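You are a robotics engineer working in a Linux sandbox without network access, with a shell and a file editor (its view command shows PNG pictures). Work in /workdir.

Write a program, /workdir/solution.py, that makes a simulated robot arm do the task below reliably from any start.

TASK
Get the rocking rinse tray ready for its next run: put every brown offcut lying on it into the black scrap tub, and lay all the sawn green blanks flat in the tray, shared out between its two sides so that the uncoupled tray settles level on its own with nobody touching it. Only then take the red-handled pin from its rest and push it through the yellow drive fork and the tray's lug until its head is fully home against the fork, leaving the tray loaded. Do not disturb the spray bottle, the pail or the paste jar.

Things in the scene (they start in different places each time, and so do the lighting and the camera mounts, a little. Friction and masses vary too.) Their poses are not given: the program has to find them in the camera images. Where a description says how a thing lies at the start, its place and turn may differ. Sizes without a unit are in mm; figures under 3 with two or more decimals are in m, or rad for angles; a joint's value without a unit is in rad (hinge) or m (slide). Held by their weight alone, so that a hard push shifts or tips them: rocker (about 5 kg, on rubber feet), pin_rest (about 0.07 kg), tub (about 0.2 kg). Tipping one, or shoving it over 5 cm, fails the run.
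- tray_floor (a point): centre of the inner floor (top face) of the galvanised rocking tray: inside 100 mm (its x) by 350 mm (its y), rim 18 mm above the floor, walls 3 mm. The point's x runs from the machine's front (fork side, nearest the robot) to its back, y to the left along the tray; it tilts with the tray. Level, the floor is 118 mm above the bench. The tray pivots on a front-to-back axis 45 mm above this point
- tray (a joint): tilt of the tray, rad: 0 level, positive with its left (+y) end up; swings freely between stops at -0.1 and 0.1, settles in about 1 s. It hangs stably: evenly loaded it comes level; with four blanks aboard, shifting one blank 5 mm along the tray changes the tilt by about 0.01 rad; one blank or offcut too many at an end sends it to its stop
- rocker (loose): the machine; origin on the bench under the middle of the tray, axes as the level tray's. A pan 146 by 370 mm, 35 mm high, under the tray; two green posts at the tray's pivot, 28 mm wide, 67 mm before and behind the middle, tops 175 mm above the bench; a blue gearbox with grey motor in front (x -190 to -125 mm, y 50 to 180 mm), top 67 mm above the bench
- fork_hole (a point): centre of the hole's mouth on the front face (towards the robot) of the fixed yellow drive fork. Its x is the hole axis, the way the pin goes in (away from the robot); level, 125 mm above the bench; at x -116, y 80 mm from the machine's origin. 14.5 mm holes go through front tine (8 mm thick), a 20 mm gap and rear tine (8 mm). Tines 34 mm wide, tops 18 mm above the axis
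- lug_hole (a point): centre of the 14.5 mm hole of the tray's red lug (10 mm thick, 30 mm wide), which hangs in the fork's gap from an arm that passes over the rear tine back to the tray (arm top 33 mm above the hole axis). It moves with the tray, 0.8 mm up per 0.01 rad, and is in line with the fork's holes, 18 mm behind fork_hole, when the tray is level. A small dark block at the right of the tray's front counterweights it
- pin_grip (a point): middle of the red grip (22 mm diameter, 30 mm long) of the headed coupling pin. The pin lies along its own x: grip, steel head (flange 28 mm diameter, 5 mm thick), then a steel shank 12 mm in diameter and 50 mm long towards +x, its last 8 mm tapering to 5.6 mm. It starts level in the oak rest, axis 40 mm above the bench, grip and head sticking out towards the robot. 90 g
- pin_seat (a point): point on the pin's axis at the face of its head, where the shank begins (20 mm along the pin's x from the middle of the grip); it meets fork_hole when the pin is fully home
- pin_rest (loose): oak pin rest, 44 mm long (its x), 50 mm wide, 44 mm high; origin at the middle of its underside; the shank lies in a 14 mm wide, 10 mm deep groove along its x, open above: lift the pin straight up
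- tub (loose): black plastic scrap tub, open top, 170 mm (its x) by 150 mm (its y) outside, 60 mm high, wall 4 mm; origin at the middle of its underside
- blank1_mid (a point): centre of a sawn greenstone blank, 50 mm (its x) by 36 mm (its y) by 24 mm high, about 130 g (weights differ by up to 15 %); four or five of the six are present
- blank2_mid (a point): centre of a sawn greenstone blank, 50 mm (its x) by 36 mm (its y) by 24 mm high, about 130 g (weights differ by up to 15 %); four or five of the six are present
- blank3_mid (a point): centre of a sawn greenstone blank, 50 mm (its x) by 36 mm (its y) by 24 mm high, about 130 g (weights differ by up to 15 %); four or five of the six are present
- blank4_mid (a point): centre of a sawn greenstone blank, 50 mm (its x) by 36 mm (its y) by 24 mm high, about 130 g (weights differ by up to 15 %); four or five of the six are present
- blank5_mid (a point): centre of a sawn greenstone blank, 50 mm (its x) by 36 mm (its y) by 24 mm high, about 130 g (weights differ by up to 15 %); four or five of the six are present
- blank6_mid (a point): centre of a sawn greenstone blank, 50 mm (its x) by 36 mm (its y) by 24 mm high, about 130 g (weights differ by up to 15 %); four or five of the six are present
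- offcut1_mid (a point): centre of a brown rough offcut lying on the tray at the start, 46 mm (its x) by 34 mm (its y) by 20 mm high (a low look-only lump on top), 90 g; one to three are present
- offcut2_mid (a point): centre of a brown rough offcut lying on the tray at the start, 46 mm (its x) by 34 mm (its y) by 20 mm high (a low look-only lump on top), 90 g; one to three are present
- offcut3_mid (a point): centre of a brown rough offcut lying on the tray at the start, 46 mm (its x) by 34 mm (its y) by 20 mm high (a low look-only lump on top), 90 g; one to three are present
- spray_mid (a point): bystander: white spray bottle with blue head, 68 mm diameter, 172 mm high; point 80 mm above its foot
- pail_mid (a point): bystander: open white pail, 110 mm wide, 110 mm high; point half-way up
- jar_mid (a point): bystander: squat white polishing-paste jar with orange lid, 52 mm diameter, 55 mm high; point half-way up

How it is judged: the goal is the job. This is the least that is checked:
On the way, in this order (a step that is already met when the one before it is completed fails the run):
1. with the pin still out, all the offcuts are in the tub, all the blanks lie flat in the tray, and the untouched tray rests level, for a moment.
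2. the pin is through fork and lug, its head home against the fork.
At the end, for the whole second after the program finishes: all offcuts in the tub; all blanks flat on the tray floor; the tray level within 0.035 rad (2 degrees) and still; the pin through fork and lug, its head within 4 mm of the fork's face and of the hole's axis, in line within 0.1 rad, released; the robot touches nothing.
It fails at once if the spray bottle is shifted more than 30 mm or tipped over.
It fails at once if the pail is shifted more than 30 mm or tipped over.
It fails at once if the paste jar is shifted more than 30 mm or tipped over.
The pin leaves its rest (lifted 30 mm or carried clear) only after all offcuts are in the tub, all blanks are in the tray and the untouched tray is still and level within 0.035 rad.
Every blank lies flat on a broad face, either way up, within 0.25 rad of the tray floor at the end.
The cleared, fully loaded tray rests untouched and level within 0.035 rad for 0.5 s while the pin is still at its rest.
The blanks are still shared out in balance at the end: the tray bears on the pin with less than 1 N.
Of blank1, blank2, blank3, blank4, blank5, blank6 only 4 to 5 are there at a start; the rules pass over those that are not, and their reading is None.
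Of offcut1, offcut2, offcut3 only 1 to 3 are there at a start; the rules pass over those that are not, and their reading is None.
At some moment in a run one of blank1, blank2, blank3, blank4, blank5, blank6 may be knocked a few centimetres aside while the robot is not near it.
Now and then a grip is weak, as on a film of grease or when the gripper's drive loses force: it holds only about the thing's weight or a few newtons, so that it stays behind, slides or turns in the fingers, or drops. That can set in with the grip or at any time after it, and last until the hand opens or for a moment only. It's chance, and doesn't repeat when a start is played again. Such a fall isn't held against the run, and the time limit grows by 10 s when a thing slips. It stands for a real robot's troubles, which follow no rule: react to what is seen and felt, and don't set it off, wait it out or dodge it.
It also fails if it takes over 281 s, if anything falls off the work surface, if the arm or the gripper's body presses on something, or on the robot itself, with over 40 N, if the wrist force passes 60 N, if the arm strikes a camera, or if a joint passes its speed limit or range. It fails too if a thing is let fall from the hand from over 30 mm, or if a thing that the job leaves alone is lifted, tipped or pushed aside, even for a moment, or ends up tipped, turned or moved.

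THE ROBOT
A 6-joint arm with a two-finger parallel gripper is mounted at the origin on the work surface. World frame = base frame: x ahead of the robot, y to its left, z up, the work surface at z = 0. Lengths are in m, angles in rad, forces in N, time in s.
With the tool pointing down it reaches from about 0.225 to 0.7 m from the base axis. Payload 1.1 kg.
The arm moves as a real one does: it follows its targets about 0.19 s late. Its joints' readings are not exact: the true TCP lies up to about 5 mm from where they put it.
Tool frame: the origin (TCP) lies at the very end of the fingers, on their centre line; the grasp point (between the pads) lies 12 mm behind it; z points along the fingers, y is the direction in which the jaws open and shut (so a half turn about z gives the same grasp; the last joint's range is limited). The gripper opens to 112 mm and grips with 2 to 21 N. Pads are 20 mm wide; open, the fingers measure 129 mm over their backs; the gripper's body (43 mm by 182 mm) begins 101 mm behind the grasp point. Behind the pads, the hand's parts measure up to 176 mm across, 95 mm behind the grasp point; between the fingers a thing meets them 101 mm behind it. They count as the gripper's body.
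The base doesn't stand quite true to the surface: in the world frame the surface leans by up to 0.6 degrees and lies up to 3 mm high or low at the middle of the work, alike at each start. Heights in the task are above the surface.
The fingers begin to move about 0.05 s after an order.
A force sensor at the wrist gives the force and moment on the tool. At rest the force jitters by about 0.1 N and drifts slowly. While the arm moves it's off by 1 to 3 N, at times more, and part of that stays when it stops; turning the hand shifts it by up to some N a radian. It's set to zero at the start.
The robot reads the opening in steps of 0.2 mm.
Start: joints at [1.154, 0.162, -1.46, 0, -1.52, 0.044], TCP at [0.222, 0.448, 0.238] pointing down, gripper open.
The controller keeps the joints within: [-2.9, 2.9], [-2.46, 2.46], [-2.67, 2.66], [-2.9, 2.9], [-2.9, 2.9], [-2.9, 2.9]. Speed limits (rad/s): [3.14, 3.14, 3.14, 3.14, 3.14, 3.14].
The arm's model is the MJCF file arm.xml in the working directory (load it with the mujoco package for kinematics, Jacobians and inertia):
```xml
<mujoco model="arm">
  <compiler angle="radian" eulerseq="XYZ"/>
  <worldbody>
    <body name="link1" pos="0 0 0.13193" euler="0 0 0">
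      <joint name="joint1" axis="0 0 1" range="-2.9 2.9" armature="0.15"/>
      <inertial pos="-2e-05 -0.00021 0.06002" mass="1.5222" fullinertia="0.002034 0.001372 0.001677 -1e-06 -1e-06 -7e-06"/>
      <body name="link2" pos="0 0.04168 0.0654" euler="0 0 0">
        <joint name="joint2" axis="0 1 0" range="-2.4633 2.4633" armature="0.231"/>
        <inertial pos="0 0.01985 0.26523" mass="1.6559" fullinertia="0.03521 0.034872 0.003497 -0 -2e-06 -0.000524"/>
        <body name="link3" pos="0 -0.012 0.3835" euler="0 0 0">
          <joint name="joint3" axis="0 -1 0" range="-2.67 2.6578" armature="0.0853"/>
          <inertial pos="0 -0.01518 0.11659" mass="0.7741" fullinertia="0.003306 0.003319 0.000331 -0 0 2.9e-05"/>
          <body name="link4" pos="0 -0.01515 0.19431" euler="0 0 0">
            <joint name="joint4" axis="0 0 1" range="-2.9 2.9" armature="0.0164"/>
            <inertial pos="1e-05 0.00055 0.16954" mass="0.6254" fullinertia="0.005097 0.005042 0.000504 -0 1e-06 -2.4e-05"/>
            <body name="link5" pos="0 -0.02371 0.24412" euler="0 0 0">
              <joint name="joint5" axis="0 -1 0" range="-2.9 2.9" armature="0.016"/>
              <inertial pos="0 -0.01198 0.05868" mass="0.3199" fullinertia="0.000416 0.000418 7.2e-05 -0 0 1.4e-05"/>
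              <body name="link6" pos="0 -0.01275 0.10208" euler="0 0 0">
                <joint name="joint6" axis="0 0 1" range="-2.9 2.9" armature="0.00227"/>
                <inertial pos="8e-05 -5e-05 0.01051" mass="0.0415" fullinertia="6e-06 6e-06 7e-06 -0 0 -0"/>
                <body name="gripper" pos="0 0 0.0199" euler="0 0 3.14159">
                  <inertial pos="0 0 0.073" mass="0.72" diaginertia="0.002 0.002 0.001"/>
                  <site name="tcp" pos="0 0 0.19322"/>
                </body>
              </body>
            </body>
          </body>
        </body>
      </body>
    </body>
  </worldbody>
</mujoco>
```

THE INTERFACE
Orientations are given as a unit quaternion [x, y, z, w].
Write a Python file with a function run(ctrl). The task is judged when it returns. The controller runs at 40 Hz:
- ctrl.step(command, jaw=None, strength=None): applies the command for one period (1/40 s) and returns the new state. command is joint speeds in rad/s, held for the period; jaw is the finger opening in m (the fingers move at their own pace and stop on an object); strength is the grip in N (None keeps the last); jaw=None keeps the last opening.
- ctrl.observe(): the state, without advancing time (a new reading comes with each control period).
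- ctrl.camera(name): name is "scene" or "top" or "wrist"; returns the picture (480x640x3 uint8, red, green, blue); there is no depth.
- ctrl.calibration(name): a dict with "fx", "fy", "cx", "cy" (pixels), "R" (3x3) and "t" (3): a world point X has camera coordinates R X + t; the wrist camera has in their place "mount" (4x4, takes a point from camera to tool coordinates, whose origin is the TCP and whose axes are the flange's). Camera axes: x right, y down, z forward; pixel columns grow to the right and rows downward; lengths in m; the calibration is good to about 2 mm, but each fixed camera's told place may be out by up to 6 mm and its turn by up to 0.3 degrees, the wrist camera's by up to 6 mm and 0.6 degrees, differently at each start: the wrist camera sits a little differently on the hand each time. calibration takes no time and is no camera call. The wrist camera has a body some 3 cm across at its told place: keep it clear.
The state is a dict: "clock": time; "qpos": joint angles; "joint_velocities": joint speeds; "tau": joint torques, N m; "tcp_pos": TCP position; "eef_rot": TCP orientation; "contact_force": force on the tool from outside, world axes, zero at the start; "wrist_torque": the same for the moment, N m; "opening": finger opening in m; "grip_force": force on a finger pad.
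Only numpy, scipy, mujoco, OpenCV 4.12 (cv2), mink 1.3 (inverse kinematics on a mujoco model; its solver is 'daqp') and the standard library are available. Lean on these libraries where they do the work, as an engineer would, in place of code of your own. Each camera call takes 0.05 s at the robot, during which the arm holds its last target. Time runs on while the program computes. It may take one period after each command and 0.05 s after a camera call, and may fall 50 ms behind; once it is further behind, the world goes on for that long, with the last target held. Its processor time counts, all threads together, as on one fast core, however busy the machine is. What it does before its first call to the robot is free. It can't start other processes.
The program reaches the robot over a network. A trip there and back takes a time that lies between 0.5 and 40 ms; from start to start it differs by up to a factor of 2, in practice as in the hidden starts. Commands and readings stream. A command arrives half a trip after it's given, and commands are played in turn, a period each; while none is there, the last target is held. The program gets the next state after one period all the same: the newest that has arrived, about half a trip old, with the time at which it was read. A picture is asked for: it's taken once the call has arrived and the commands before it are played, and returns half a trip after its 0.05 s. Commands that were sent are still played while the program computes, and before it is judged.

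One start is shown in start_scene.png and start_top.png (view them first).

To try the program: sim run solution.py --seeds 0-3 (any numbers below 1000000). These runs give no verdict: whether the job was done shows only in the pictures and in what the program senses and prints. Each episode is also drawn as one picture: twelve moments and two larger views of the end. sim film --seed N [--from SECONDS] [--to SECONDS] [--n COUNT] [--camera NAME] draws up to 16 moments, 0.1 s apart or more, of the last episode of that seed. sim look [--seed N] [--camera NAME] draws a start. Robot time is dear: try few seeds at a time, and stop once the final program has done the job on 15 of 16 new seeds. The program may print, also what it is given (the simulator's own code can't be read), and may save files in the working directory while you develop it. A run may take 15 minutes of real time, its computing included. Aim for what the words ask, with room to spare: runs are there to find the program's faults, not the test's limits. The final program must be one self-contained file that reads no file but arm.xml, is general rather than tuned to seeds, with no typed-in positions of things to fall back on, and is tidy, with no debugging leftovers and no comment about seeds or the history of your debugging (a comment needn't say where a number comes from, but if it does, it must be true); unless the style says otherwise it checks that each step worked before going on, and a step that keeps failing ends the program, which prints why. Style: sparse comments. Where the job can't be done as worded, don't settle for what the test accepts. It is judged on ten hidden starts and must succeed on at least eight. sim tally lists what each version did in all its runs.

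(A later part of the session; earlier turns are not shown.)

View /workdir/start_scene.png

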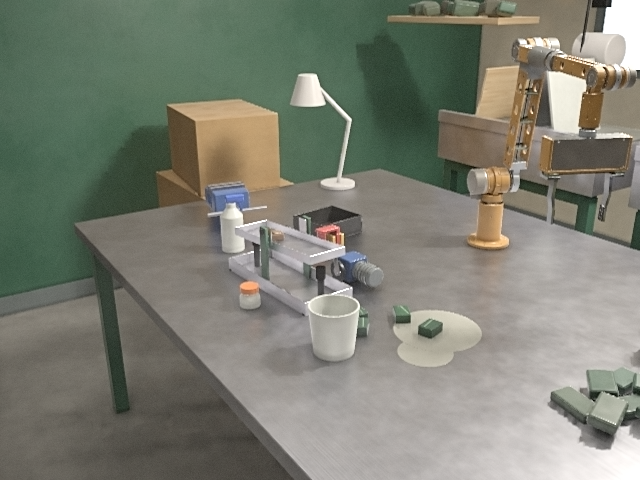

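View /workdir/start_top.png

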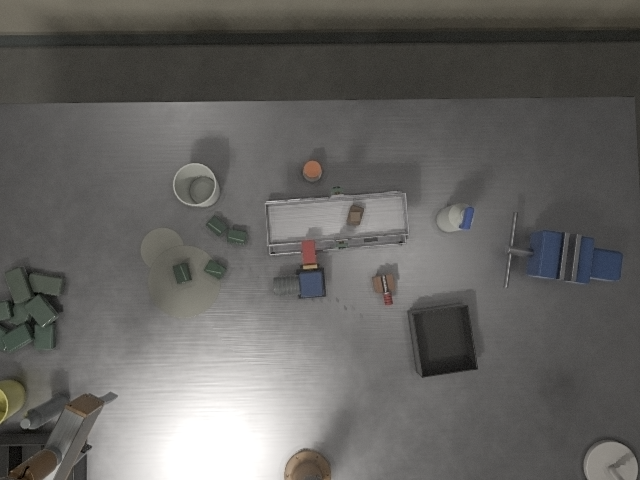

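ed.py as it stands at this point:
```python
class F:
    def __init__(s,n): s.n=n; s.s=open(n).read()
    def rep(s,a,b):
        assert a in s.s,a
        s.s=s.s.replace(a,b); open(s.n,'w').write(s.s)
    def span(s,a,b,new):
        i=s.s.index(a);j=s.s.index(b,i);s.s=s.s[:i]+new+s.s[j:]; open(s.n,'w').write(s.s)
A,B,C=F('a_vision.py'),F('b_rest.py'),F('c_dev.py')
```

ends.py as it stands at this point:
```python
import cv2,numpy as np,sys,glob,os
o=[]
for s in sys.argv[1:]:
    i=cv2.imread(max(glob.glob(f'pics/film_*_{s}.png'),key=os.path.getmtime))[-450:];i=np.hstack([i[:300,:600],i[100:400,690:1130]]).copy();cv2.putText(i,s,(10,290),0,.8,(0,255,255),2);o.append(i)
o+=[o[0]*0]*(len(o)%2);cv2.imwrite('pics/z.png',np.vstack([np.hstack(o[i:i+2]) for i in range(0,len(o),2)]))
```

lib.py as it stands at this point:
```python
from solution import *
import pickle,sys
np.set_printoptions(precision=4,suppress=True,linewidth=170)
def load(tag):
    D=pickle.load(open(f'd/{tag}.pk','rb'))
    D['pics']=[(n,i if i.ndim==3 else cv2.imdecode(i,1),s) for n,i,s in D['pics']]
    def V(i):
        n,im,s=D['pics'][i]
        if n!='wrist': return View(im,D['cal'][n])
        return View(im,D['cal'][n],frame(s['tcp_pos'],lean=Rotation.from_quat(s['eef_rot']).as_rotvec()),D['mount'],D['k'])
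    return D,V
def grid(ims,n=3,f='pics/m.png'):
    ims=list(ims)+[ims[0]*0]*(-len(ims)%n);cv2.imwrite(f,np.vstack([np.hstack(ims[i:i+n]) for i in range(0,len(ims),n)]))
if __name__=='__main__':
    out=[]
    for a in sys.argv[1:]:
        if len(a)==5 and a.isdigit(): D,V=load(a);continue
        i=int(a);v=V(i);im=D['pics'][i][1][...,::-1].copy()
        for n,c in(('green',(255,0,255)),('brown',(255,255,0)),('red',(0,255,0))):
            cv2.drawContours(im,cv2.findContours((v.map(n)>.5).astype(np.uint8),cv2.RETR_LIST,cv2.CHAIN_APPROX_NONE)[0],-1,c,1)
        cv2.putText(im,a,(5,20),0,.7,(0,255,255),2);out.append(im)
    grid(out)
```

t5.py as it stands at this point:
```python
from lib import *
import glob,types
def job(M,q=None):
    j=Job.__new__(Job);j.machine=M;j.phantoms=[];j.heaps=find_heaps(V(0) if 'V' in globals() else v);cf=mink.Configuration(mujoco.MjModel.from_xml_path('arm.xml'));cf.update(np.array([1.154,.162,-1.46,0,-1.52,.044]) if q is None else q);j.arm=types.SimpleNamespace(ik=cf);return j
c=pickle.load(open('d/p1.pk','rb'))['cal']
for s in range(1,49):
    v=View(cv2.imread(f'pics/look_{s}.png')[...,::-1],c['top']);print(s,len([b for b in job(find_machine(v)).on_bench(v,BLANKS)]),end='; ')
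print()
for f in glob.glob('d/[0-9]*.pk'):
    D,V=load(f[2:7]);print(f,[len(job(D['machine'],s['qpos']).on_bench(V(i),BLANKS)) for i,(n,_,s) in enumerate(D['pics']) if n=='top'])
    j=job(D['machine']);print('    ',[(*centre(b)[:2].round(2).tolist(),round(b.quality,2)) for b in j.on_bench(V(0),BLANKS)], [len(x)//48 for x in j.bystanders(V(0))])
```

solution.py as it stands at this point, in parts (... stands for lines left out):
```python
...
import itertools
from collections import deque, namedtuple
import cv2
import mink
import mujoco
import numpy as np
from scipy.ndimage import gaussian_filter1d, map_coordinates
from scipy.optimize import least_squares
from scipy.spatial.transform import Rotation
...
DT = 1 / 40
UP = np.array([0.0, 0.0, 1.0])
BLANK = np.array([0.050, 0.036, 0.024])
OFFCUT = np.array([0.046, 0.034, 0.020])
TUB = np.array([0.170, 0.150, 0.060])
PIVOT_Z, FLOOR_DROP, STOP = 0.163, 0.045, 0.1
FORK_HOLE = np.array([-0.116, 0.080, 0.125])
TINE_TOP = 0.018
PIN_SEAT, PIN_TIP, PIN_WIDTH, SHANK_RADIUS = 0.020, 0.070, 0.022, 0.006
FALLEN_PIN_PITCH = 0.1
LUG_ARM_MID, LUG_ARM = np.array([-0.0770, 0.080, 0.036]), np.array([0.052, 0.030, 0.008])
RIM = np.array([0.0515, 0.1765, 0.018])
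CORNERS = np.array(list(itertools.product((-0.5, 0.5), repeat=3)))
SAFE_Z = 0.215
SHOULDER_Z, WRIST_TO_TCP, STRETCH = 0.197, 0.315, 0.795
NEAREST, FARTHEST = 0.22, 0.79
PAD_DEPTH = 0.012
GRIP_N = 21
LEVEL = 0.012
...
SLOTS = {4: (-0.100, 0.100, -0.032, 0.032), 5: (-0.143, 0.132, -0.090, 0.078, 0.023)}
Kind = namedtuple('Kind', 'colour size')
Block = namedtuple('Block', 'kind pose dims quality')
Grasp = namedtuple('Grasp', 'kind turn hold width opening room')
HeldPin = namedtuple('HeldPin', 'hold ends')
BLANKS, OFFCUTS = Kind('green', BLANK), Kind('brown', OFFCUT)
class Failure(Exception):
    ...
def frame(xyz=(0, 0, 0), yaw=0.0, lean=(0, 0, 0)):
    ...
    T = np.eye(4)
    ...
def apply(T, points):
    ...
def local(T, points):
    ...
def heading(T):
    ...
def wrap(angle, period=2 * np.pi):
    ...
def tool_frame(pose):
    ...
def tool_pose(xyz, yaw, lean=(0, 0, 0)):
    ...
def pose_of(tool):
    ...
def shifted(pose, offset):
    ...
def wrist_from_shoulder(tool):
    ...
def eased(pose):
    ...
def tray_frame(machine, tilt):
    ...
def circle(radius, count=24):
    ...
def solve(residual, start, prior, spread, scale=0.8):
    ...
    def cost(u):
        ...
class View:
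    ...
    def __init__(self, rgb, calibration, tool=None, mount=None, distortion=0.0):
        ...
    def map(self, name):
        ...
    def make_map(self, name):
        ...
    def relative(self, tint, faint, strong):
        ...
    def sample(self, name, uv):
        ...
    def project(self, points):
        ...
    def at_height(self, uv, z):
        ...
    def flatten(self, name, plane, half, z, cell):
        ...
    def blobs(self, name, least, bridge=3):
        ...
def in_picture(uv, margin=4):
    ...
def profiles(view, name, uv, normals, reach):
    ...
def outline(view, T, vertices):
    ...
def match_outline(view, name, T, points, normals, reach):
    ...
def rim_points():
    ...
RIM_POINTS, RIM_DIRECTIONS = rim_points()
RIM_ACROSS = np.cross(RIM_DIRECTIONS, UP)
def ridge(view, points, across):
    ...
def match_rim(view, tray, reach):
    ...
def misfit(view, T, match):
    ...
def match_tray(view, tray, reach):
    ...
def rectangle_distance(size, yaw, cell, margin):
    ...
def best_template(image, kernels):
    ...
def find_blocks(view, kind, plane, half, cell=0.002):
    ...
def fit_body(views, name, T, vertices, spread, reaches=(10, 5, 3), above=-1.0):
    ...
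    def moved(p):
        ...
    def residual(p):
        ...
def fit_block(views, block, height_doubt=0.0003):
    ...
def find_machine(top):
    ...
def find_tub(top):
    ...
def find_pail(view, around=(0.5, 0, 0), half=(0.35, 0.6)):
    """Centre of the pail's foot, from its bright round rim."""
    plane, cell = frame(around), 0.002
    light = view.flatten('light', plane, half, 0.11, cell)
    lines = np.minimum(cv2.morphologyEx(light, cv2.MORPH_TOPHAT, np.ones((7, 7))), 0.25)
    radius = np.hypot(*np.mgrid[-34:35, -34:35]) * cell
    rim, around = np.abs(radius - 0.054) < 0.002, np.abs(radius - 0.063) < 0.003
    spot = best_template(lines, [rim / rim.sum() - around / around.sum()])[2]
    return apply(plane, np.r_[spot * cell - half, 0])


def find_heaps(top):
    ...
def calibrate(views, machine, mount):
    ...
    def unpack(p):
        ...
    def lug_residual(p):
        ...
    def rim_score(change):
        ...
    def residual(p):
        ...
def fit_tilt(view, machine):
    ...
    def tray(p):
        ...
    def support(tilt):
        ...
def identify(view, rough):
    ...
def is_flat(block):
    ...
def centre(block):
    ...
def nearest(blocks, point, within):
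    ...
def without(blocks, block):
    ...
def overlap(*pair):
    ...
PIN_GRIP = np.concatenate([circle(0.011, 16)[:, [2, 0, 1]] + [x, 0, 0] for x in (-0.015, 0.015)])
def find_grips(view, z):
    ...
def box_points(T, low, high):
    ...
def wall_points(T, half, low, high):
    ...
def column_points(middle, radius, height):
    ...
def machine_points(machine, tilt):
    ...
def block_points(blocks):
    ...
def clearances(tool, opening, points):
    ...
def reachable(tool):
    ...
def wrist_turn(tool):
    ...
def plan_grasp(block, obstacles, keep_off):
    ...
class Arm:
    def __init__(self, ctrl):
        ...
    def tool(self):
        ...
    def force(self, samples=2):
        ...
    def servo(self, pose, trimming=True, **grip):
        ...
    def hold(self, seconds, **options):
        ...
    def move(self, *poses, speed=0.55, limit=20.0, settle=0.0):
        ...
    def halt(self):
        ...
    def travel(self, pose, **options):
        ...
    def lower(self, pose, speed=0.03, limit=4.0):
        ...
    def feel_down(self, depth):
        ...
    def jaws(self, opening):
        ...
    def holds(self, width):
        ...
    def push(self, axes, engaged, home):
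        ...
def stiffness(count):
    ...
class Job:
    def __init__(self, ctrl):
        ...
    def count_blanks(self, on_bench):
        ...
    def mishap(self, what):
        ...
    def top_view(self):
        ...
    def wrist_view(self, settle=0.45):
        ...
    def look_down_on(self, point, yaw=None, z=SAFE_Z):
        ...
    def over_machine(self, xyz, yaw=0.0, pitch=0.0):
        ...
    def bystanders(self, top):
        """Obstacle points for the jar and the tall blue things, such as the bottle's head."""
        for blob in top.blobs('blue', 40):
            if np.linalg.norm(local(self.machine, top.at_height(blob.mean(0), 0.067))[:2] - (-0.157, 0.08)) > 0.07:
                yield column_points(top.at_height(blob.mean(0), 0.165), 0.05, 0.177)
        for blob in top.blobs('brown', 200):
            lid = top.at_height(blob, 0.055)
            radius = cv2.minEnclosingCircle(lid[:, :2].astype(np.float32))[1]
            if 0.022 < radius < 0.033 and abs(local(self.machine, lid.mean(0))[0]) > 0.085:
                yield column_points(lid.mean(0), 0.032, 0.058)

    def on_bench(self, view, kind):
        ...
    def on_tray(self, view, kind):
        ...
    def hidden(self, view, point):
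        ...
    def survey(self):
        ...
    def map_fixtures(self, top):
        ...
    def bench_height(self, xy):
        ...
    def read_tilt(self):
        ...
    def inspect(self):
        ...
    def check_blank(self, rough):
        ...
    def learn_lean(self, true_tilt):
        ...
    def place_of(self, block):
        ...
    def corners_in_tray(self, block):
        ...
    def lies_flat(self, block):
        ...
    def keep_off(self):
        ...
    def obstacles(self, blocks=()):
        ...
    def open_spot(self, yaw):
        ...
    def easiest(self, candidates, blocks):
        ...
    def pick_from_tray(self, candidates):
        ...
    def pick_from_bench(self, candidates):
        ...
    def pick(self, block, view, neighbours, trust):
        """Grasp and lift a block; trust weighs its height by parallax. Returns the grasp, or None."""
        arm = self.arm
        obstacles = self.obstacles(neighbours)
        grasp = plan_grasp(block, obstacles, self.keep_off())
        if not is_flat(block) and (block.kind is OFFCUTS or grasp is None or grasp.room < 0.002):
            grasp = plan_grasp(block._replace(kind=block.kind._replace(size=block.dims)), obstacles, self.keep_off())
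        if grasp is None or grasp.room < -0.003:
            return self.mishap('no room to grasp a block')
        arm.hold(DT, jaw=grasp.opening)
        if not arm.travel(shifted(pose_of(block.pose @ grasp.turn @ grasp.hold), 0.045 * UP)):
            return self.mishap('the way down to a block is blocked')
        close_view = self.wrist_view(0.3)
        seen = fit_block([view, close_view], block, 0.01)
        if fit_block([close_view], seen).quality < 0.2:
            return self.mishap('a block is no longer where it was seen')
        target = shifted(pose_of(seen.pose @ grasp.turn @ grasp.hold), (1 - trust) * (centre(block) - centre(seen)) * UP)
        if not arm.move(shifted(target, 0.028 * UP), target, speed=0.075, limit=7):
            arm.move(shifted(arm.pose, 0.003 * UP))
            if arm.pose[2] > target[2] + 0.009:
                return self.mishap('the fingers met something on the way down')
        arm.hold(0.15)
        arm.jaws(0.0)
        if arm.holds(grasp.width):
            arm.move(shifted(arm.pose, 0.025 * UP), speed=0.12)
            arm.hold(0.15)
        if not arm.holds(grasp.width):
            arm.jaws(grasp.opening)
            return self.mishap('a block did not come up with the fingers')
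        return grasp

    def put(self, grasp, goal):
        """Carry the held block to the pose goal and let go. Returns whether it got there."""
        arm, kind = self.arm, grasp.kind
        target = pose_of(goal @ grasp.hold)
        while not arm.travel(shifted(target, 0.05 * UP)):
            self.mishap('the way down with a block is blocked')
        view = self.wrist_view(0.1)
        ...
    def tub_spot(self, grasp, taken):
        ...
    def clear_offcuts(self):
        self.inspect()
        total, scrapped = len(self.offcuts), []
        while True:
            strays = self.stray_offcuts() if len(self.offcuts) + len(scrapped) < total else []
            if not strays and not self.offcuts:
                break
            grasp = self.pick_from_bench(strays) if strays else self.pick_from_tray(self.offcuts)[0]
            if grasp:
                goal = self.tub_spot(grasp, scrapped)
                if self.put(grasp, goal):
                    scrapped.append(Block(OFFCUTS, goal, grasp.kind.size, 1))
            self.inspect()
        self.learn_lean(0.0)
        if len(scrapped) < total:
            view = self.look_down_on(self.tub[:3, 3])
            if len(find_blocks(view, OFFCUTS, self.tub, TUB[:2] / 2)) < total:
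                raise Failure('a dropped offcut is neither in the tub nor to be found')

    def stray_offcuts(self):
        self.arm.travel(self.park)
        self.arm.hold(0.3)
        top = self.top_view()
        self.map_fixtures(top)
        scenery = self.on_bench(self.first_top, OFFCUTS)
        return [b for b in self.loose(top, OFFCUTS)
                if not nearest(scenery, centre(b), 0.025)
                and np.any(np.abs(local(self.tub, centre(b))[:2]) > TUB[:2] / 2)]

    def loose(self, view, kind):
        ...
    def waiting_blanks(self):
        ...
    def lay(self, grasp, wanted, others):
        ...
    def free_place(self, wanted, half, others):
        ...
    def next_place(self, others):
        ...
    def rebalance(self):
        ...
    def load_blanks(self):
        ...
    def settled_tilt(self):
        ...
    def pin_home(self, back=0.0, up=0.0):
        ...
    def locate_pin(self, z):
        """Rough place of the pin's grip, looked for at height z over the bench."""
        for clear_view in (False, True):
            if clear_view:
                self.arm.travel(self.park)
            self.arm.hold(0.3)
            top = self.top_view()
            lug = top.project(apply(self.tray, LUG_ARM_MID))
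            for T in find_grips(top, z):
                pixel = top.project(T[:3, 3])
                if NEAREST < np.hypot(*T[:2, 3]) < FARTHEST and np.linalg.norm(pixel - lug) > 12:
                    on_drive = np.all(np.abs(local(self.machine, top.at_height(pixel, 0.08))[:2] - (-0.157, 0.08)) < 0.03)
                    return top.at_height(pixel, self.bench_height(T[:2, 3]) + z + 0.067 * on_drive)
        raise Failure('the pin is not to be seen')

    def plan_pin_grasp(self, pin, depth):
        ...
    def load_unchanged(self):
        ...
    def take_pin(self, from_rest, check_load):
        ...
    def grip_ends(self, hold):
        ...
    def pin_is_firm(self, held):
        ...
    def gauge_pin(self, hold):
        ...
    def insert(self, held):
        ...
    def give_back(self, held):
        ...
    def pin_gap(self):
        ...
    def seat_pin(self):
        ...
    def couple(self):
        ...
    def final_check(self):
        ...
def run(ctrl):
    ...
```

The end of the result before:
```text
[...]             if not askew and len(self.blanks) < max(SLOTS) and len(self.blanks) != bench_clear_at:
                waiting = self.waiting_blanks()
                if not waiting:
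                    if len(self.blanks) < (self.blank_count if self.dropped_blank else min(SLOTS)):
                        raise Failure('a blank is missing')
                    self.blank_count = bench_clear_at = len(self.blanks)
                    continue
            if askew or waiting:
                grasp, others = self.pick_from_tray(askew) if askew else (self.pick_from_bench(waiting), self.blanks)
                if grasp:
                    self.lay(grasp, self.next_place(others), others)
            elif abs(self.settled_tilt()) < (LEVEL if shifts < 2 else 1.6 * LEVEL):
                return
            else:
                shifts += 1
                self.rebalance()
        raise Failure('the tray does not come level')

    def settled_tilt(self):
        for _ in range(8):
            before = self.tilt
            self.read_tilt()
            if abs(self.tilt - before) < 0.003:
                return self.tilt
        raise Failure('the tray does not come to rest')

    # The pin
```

```bash
cd /workdir; python3 - <<'E'
from ed import *
B.rep("                if self.put(grasp, goal):\n                    scrapped","                if self.put(grasp, goal) and self.sees_offcut_at(goal):\n                    scrapped")
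B.rep("    def stray_offcuts(",'''    def sees_offcut_at(self, pose):
        view = self.wrist_view(0.2)
        return view.sample(OFFCUTS.colour, view.project(apply(pose, 0.5 * CORNERS * OFFCUT))).mean() > 0.3

    def stray_offcuts(''')
B.rep("        target = shifted(pose_of(seen.pose @ grasp.turn @ grasp.hold), (1 - trust) * (centre(block) - centre(seen)) * UP)\n","        target = pose_of(seen.pose @ grasp.turn @ grasp.hold)\n        target[2] += (1 - trust) * (centre(block) - centre(seen))[2]\n")
B.rep("                    on_drive = np.all(np.abs(local(self.machine, top.at_height(pixel, 0.08))[:2] - (-0.157, 0.08)) < 0.03)\n","                    over_drive = local(self.machine, top.at_height(pixel, 0.08))[:2] - GEARBOX_TOP[:2]\n                    on_drive = np.all(np.abs(over_drive) < 0.03)\n")
B.rep("z + 0.067 * on_drive","z + GEARBOX_TOP[2] * on_drive")
B.rep("local(self.machine, top.at_height(blob.mean(0), 0.067))[:2] - (-0.157, 0.08))","local(self.machine, top.at_height(blob.mean(0), GEARBOX_TOP[2])) - GEARBOX_TOP)")
A.rep("TINE_TOP =","GEARBOX_TOP = np.array([-0.157, 0.080, 0.067])\nTINE_TOP =")
E
sh mk; python3 - <<'E'
exec(open('t5.py').read().split('for s in')[0])
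for s in range(1,49):
    v=View(cv2.imread(f'pics/look_{s}.png')[...,::-1],c['top']);j=job(find_machine(v));j.tilt=0.03;j.map_fixtures(v);bl=[fit_block([v],b) for b in j.on_bench(v,BLANKS)];o=[]
    while bl:
        b,_=j.easiest(bl,bl);bl=without(bl,b);g=plan_grasp(b,j.obstacles(bl),j.keep_off());o.append(g and round(float(g.room)*1e3,1))
    if any(x is None or x<4 for x in o):print(s,o)
E
sim run dev.py --seeds 32,6,100,102,104,105;python3 ends.py 32 6 100 102 104 105
```

View /workdir/pics/z.png

```text
6 [7.0, 7.0, 7.0, -7.1]
seed 32: ran (126.96 s, 2.85 s of it while the program computed)
  peaks (forces smoothed over 0.04 s; joint_speed as a share of its limit): {'wrist_N': 9.32, 'joint_speed': 0.67}
  printed:
    Done: 4 blanks aboard, tilt +0.000 rad, pin home.
    tag 63641
     124.6 inspect 0.0004 roll 0.0076 uneven 0.0173 [('g', 0.0, -100.0, 0.88, 24), ('g', -0.0, 14.0, 0.88, 24), ('g', 0.0, -31.0, 0.82, 24), ('g', -0.0, 99.0, 0.82, 24)]
    [' 114.8 push gauge [0.003  0.0093]', ' 121.7 push 0.0571 tcp [-0.0198 -0.0003 -0.0094] [-9.6696  0.0698  0.5491]', ' 123.5 push gap 0.0002']
    moved mm: pail [ -52. -654.] tub [0. 0.]
seed 6: ran (122.57 s, 3.32 s of it while the program computed)
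  peaks (forces smoothed over 0.04 s; joint_speed as a share of its limit): {'wrist_N': 9.02, 'joint_speed': 0.75}
  printed:
    Done: 4 blanks aboard, tilt -0.002 rad, pin home.
    tag 06335
     120.3 inspect -0.0018 roll -0.0026 uneven -0.0027 [('g', 0.0, -26.0, 0.95, 24), ('g', 0.0, 30.0, 0.91, 24), ('g', 0.0, 99.0, 0.91, 24), ('g', -0.0, -99.0, 0.9, 24)]
    [' 110.1 push gauge [-0.0019  0.    ]', ' 117.3 push 0.0568 tcp [-0.0202 -0.0001 -0.0137] [-8.6602 -0.9696  0.2303]', ' 119.2 push gap -0.0']
    moved mm: pail [8. 4.] tub [0. 0.]
seed 100: ran (146.26 s, 3.55 s of it while the program computed)
  peaks (forces smoothed over 0.04 s; joint_speed as a share of its limit): {'wrist_N': 9.14, 'joint_speed': 0.79}
  printed:
    101 s: a block did not come up with the fingers
    Done: 5 blanks aboard, tilt +0.003 rad, pin home.
    tag 17618
     143.9 inspect 0.0027 roll -0.0045 uneven -0.0036 [('g', 0.0, -144.0, 0.91, 24), ('g', -1.0, -87.0, 0.91, 24), ('g', -1.0, 79.0, 0.91, 24), ('g', -1.0, 132.0, 0.91, 24), ('g', -0.0, 22.0, 0.89, 24)]
    [' 133.3 push gauge [-0.0014  0.    ]', ' 140.9 push 0.0573 tcp [-0.0197 -0.0006 -0.0126] [-9.7342  0.7114  0.8515]', ' 142.8 push gap 0.0002']
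    moved mm: pail [0. 0.] tub [0. 0.]
seed 102: ran (152.61 s, 3.45 s of it while the program computed)
  peaks (forces smoothed over 0.04 s; joint_speed as a share of its limit): {'wrist_N': 9.2, 'joint_speed': 0.73}
  printed:
    Done: 5 blanks aboard, tilt -0.004 rad, pin home.
    tag 27885
     150.3 inspect -0.0035 roll -0.0094 uneven 0.0374 [('g', -1.0, 131.0, 0.97, 24), ('g', -1.0, 4.0, 0.95, 24), ('g', -0.0, 69.0, 0.95, 24), ('g', -0.0, -98.0, 0.93, 24), ('g', -0.0, -141.0, 0.93, 24)]
    [' 139.7 push gauge [-0.  0.]', ' 147.3 push 0.0576 tcp [-0.0194 -0.0005 -0.0111] [-9.1779 -0.184   0.6723]', ' 149.2 push gap 0.0002']
    moved mm: pail [0. 0.] tub [0. 0.]
seed 104: ran (145.8 s, 3.67 s of it while the program computed)
  peaks (forces smoothed over 0.04 s; joint_speed as a share of its limit): {'wrist_N': 8.96, 'joint_speed': 0.67}
  printed:
    Done: 4 blanks aboard, tilt -0.002 rad, pin home.
    tag 70409
     143.4 inspect -0.0021 roll -0.0051 uneven -0.0022 [('g', -0.0, 32.0, 0.91, 24), ('g', -0.0, 99.0, 0.91, 24), ('g', -0.0, -28.0, 0.89, 24), ('g', 0.0, -100.0, 0.66, 24)]
    [' 133.0 push gauge [-0.0014  0.    ]', ' 140.5 push 0.0569 tcp [-0.0201 -0.0003 -0.0127] [-9.1094 -0.1769  0.504 ]', ' 142.3 push gap 0.001']
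    moved mm: pail [0. 0.] tub [0. 0.]
seed 105: ran (121.34 s, 3.23 s of it while the program computed)
  peaks (forces smoothed over 0.04 s; joint_speed as a share of its limit): {'wrist_N': 9.18, 'joint_speed': 0.69}
  printed:
    Done: 4 blanks aboard, tilt +0.000 rad, pin home.
    tag 09778
     119.1 inspect 0.0001 roll -0.003 uneven -0.0027 [('g', 1.0, -27.0, 0.95, 24), ('g', -25.0, -93.0, 0.93, 24), ('g', 1.0, 29.0, 0.91, 24), ('g', -0.0, 94.0, 0.91, 24)]
    [' 108.6 push gauge [-0.0013  0.    ]', ' 116.1 push 0.0572 tcp [-0.0198 -0.0001 -0.0127] [-8.4158 -1.5454  0.4439]', ' 118.0 push gap 0.0006']
    moved mm: pail [0. 0.] tub [0. 0.]
seed 6 drawn, picture: /workdir/pics/film_37_6.png
seed 32 drawn, picture: /workdir/pics/film_37_32.png
seed 100 drawn, picture: /workdir/pics/film_37_100.png
seed 102 drawn, picture: /workdir/pics/film_37_102.png
seed 104 drawn, picture: /workdir/pics/film_37_104.png
seed 105 drawn, picture: /workdir/pics/film_37_105.png
6 run
```

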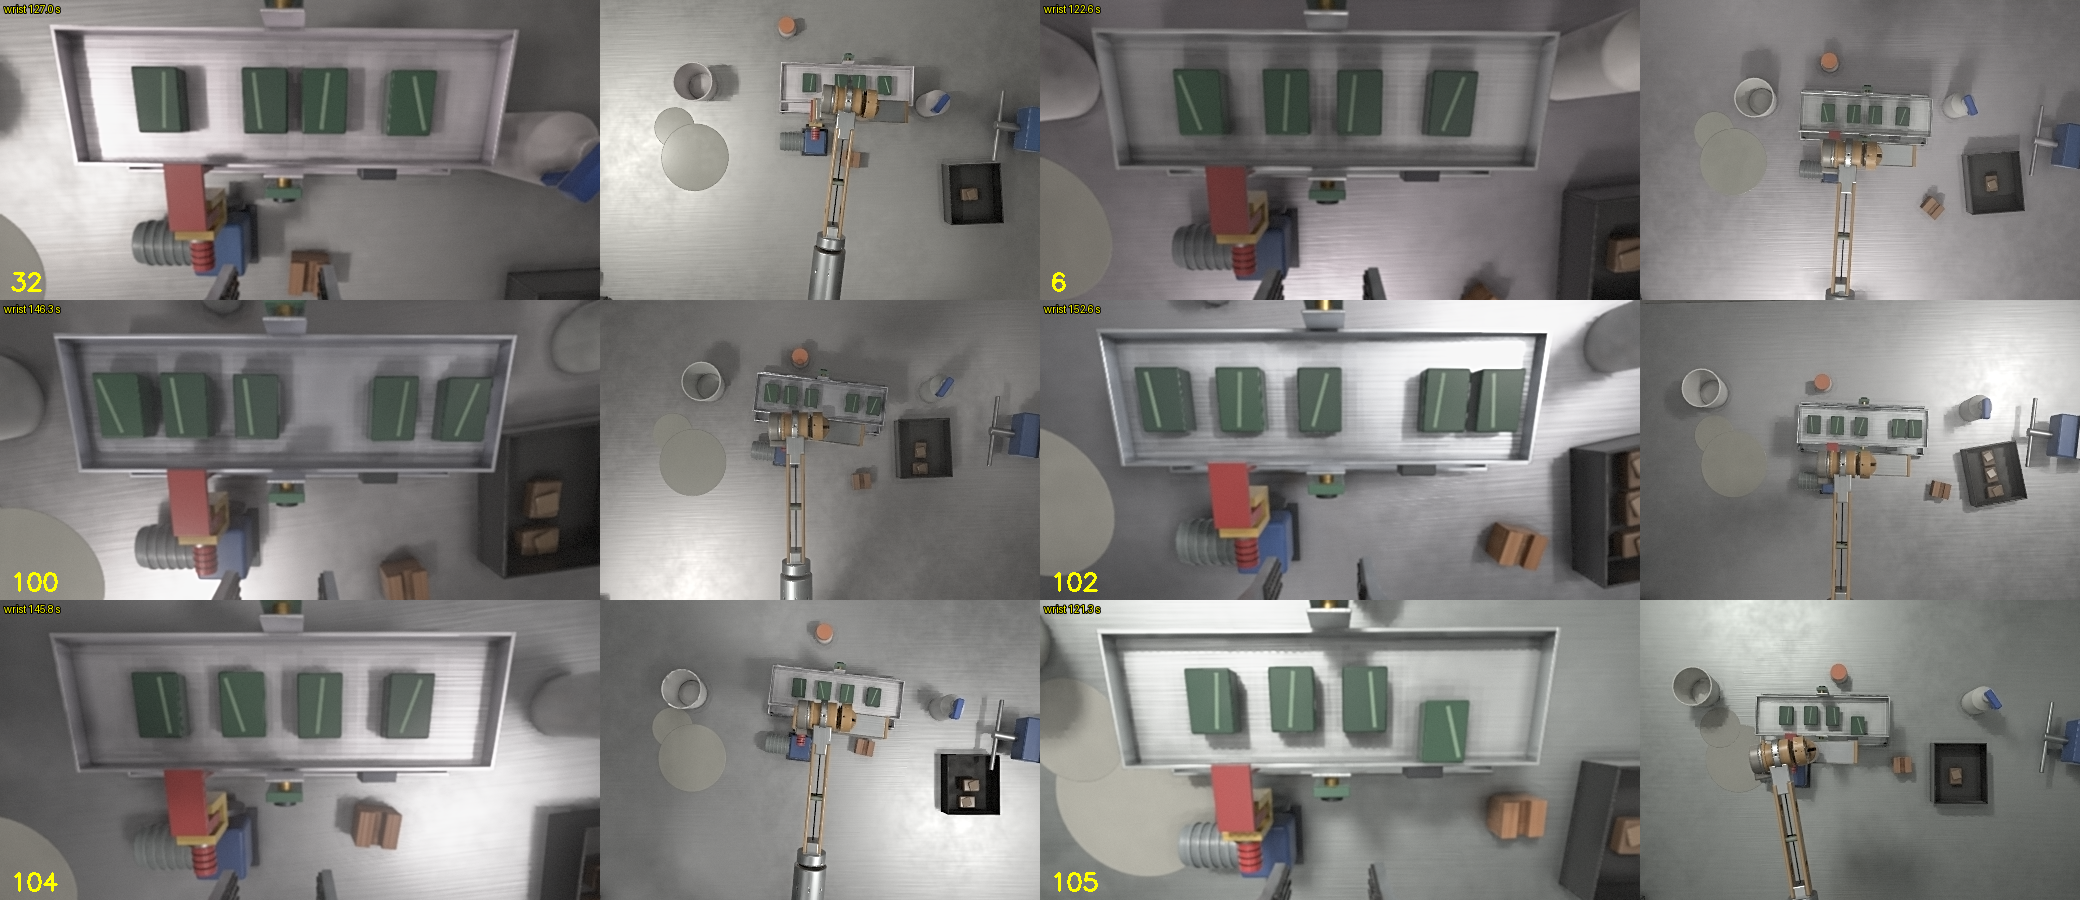

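```bash
cd /workdir; grep -E 'put|halt' d/70409.log | head -5; grep -v '  tilt' d/06335.log | grep -B2 -A3 'pick' | tail -8; cat > t8.py <<'E'
exec(open('t5.py').read().split('for s in')[0])
def sc(v,mode):
    light=v.flatten('light',frame((.5,0,0)),(.35,.6),.11,.002);y,x=np.mgrid[-34:35,-34:35]*.002;r=np.hypot(x,y)
    rim,ar=np.abs(r-.054)<.002,np.abs(r-.063)<.003
    lines=np.minimum(cv2.morphologyEx(light,cv2.MORPH_TOPHAT,np.ones((7,7))),.25)
    if mode==0:S=cv2.filter2D(lines,-1,rim/rim.sum()-ar/ar.sum())
    else:
        gy,gx=np.gradient(light);m=gx*gx+gy*gy+.03**2;a=np.arctan2(y,x);rim=np.abs(r-.055)<.002
        S=cv2.filter2D((gx*gx-gy*gy)/m,-1,rim*np.cos(2*a)/rim.sum())+cv2.filter2D(2*gx*gy/m,-1,rim*np.sin(2*a)/rim.sum())
    _,b,_,p=cv2.minMaxLoc(S);cv2.circle(S,p,6,0,-1);return np.array(p),b/S.max()
R=[]
for s in range(1,49):
    v=View(cv2.imread(f'pics/look_{s}.png')[...,::-1],c['top']);a,b=sc(v,0),sc(v,1);R.append([*(a[0]-b[0]),a[1],b[1]])
R=np.array(R);print(R.min(0),R.max(0),R.mean(0))
E
python3 t8.py; python3 lib.py 70409 18 19 06335 31 32
```

View /workdir/pics/m.png

```text
  20.4 put True [-0.2037 -0.4193  0.0177]
  33.3 put True [-0.2534 -0.4249  0.0176]
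  46.1 put True [-0.2038 -0.4193  0.0377]
  61.6 put True [-0.     -0.0962  0.1202]
  75.9 put True [0.     0.1    0.1299]
  63.9   fit green 1 [ 0.6519 -0.0795  0.1785] d [ 0.3059 -0.0797  0.1978] [ 0.  0. -0.] 0.7632 pic 27
  66.0 put True [ 0.     -0.027   0.1279]
  69.2 inspect 0.0689 roll -0.0026 uneven -0.0056 [('g', 0.0, -26.0, 0.95, 24), ('g', 0.0, 99.0, 0.91, 24), ('g', -0.0, -99.0, 0.9, 24)]
  73.3   fit green 2 [0.6166 0.2466 0.0089] d [-0.9872  0.152  -1.7623] [-0.      0.     -0.0027] 0.7263 pic 32
  75.3 pick (0.05, 0.068, 0.004) [ 0.6069  0.2402  0.0292  0.5874  0.1108 -0.1665  0.    ] 0.0499
  78.5   fit green 1 [ 0.6535 -0.0202  0.1786] d [ 0.185  -0.0983 -2.1124] [-0.  0. -0.] 0.85 pic 33
  80.6 put True [0.    0.032 0.13 ]
  83.9 inspect -0.0048 roll -0.0026 uneven -0.0012 [('g', 0.0, -26.0, 0.95, 24), ('g', 0.0, 30.0, 0.91, 24), ('g', 0.0, 99.0, 0.91, 24), ('g', -0.0, -99.0, 0.9, 24)]
[ -72.     -447.        1.0507    1.1257] [2.     2.     4.7233 2.3793] [ -4.3542 -27.3958   2.6357   1.726 ]
```

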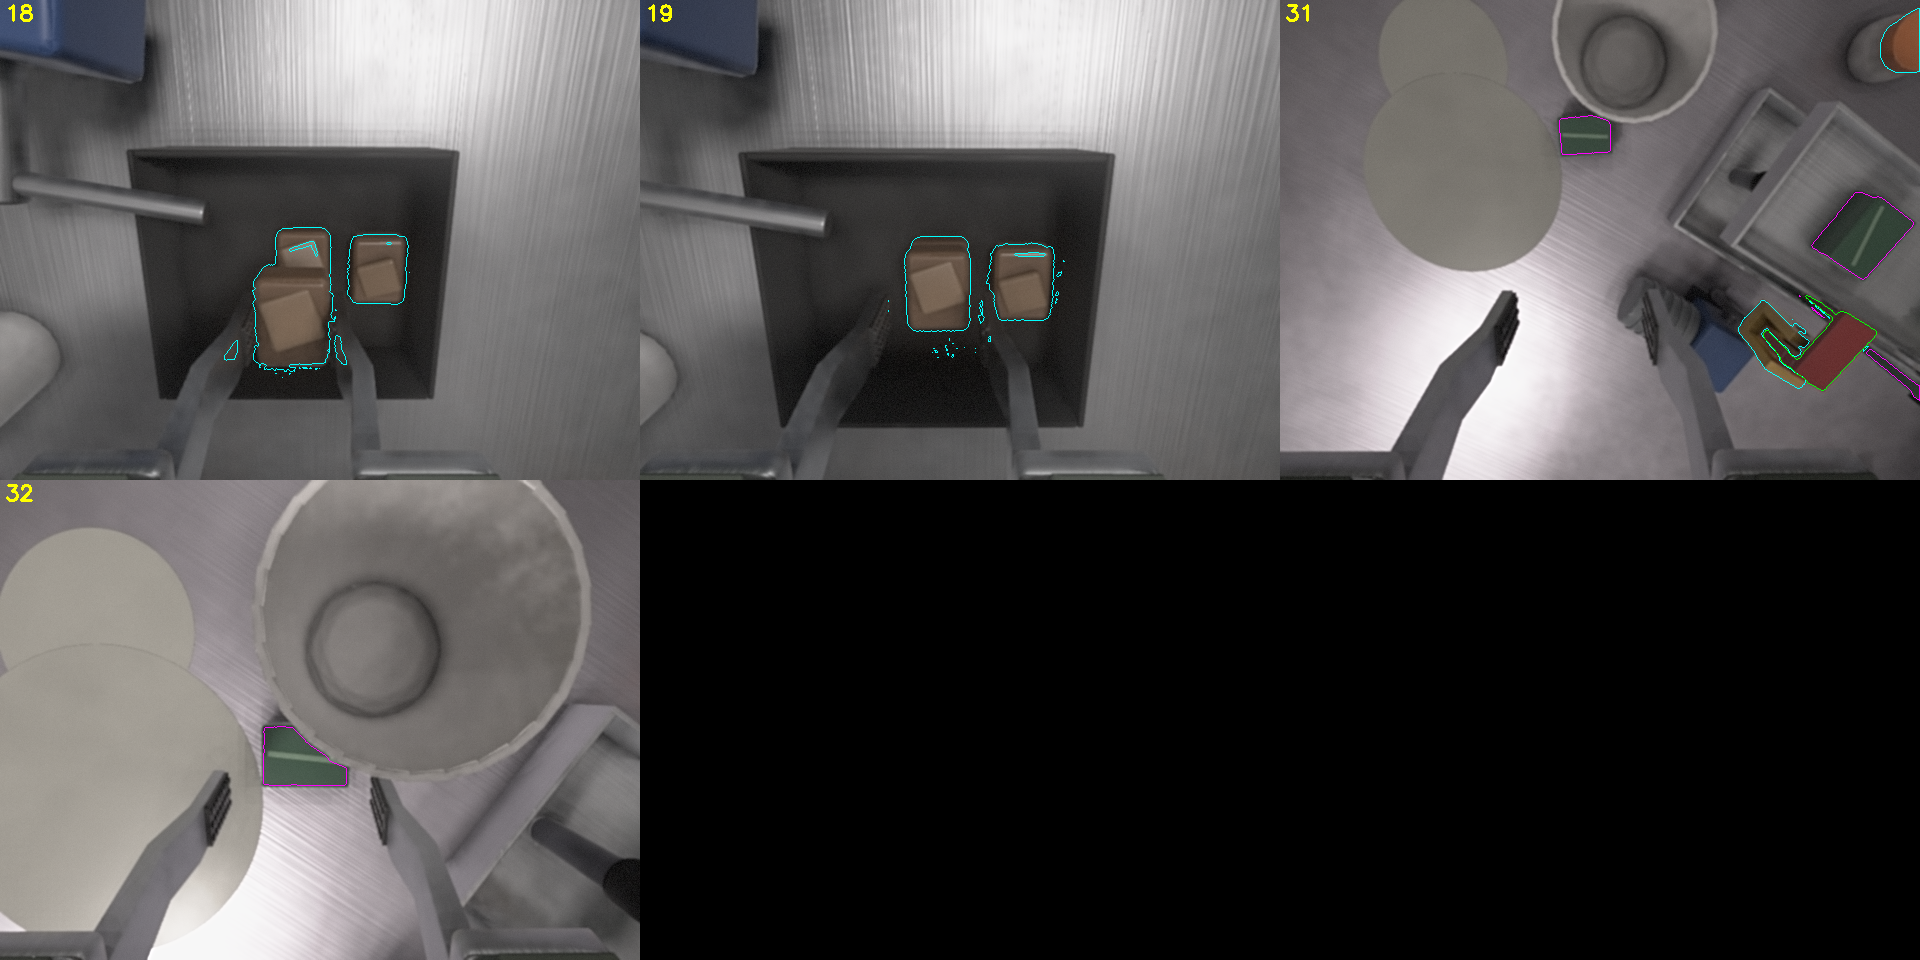

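```bash
cd /workdir; python3 - <<'E'
from ed import *
A.span("    radius = np.hypot(*np.mgrid[-34","    return apply(plane, np.r_[spot",'''    y, x = np.mgrid[-34:35, -34:35] * cell
    radius, angle = np.hypot(x, y), np.arctan2(y, x)
    rim, outside = np.abs(radius - 0.054) < 0.002, np.abs(radius - 0.063) < 0.003
    bright = cv2.filter2D(lines, -1, rim / rim.sum() - outside / outside.sum(), borderType=cv2.BORDER_CONSTANT)
    gy, gx = np.gradient(light)
    energy = gx * gx + gy * gy + 0.001
    roundness = (cv2.filter2D((gx * gx - gy * gy) / energy, -1, rim * np.cos(2 * angle))
                 + cv2.filter2D(2 * gx * gy / energy, -1, rim * np.sin(2 * angle)))
    spot = np.array(cv2.minMaxLoc(bright * np.maximum(roundness, 0))[3])
''')
B.rep("""            return self.mishap('a block did not come up with the fingers')
        return grasp""","""            return self.mishap('a block did not come up with the fingers')
        under_rim = 0.07 - np.linalg.norm((block_points([seen]) - self.pail)[:, :2], axis=1).min()
        if under_rim > 0:  # The pail flares: draw the block away from it before going up.
            away = (centre(seen) - self.pail) * [1, 1, 0]
            arm.move(shifted(arm.pose, under_rim * away / np.linalg.norm(away) + 0.01 * UP), speed=0.06, settle=0.3)
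        return grasp""")
B.rep("            arm.move(shifted(arm.pose, 0.025 * UP), speed=0.12)\n","            arm.move(shifted(arm.pose, 0.025 * UP + self.away_from_pail(seen)), speed=0.12)\n")
B.span("        under_rim = 0.07 -","    def put(",'''        return grasp

    def away_from_pail(self, block):
        """The sideways step that takes a block out from under the pail's flared rim."""
        gap = np.linalg.norm((block_points([block]) - self.pail)[:, :2], axis=1).min()
        away = (centre(block) - self.pail) * [1, 1, 0]
        return max(0.0, 0.07 - gap) * away / np.linalg.norm(away)

''')
E
sh mk; python3 - <<'E'
exec(open('t5.py').read().split('for s in')[0])
P=np.array([find_pail(View(cv2.imread(f'pics/look_{s}.png')[...,::-1],c['top'])) for s in range(1,49)]);print(P.min(0),P.max(0))
D,V=load('06335');print(find_pail(V(0)),find_pail(V(31),(.686,.246,0),(.09,.09)))
E
sim run dev.py --seeds 6; sim run solution.py --seeds 200-203; python3 ends.py 200 201 202 203
```

View /workdir/pics/z.png

```text
[0.672 0.218 0.   ] [0.828 0.35  0.   ]
[0.688 0.24  0.   ] [0.69  0.248 0.   ]
seed 6: ran (123.02 s, 3.37 s of it while the program computed)
  peaks (forces smoothed over 0.04 s; joint_speed as a share of its limit): {'wrist_N': 9.12, 'joint_speed': 0.75}
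  printed:
    Done: 4 blanks aboard, tilt -0.003 rad, pin home.
    tag 06335
     120.7 inspect -0.0029 roll -0.0009 uneven -0.0 [('g', -0.0, -99.0, 0.93, 24), ('g', -0.0, -27.0, 0.91, 24), ('g', 0.0, 29.0, 0.91, 24), ('g', 0.0, 99.0, 0.91, 24)]
    [' 110.4 push gauge [-0.0024  0.    ]', ' 117.8 push 0.0569 tcp [-0.0201 -0.     -0.0138] [-8.7482 -0.4369  0.3825]', ' 119.6 push gap -0.0001']
    moved mm: pail [0. 0.] tub [0. 0.]
seed 6 drawn, picture: /workdir/pics/film_38_6.png
1 run
seed 200: ran (149.28 s, 2.7 s of it while the program computed)
  peaks (forces smoothed over 0.04 s; joint_speed as a share of its limit): {'wrist_N': 9.17, 'joint_speed': 0.78}
  printed:
    105 s: a block slipped in the fingers
    Done: 5 blanks aboard, tilt +0.000 rad, pin home.
seed 201: ran (158.92 s, 2.62 s of it while the program computed)
  peaks (forces smoothed over 0.04 s; joint_speed as a share of its limit): {'wrist_N': 9.07, 'joint_speed': 0.73}
  printed:
    18 s: a block slipped in the fingers
    Done: 5 blanks aboard, tilt -0.004 rad, pin home.
seed 202: ran (123.66 s, 2.23 s of it while the program computed)
  peaks (forces smoothed over 0.04 s; joint_speed as a share of its limit): {'wrist_N': 9.14, 'joint_speed': 0.8}
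  printed:
    Done: 5 blanks aboard, tilt -0.001 rad, pin home.
seed 203: ran (154.6 s, 2.49 s of it while the program computed)
  peaks (forces smoothed over 0.04 s; joint_speed as a share of its limit): {'wrist_N': 9.12, 'joint_speed': 0.71}
  printed:
    Done: 5 blanks aboard, tilt +0.001 rad, pin home.
seed 200 drawn, picture: /workdir/pics/film_42_200.png
seed 201 drawn, picture: /workdir/pics/film_42_201.png
seed 202 drawn, picture: /workdir/pics/film_42_202.png
seed 203 drawn, picture: /workdir/pics/film_42_203.png
4 run
```

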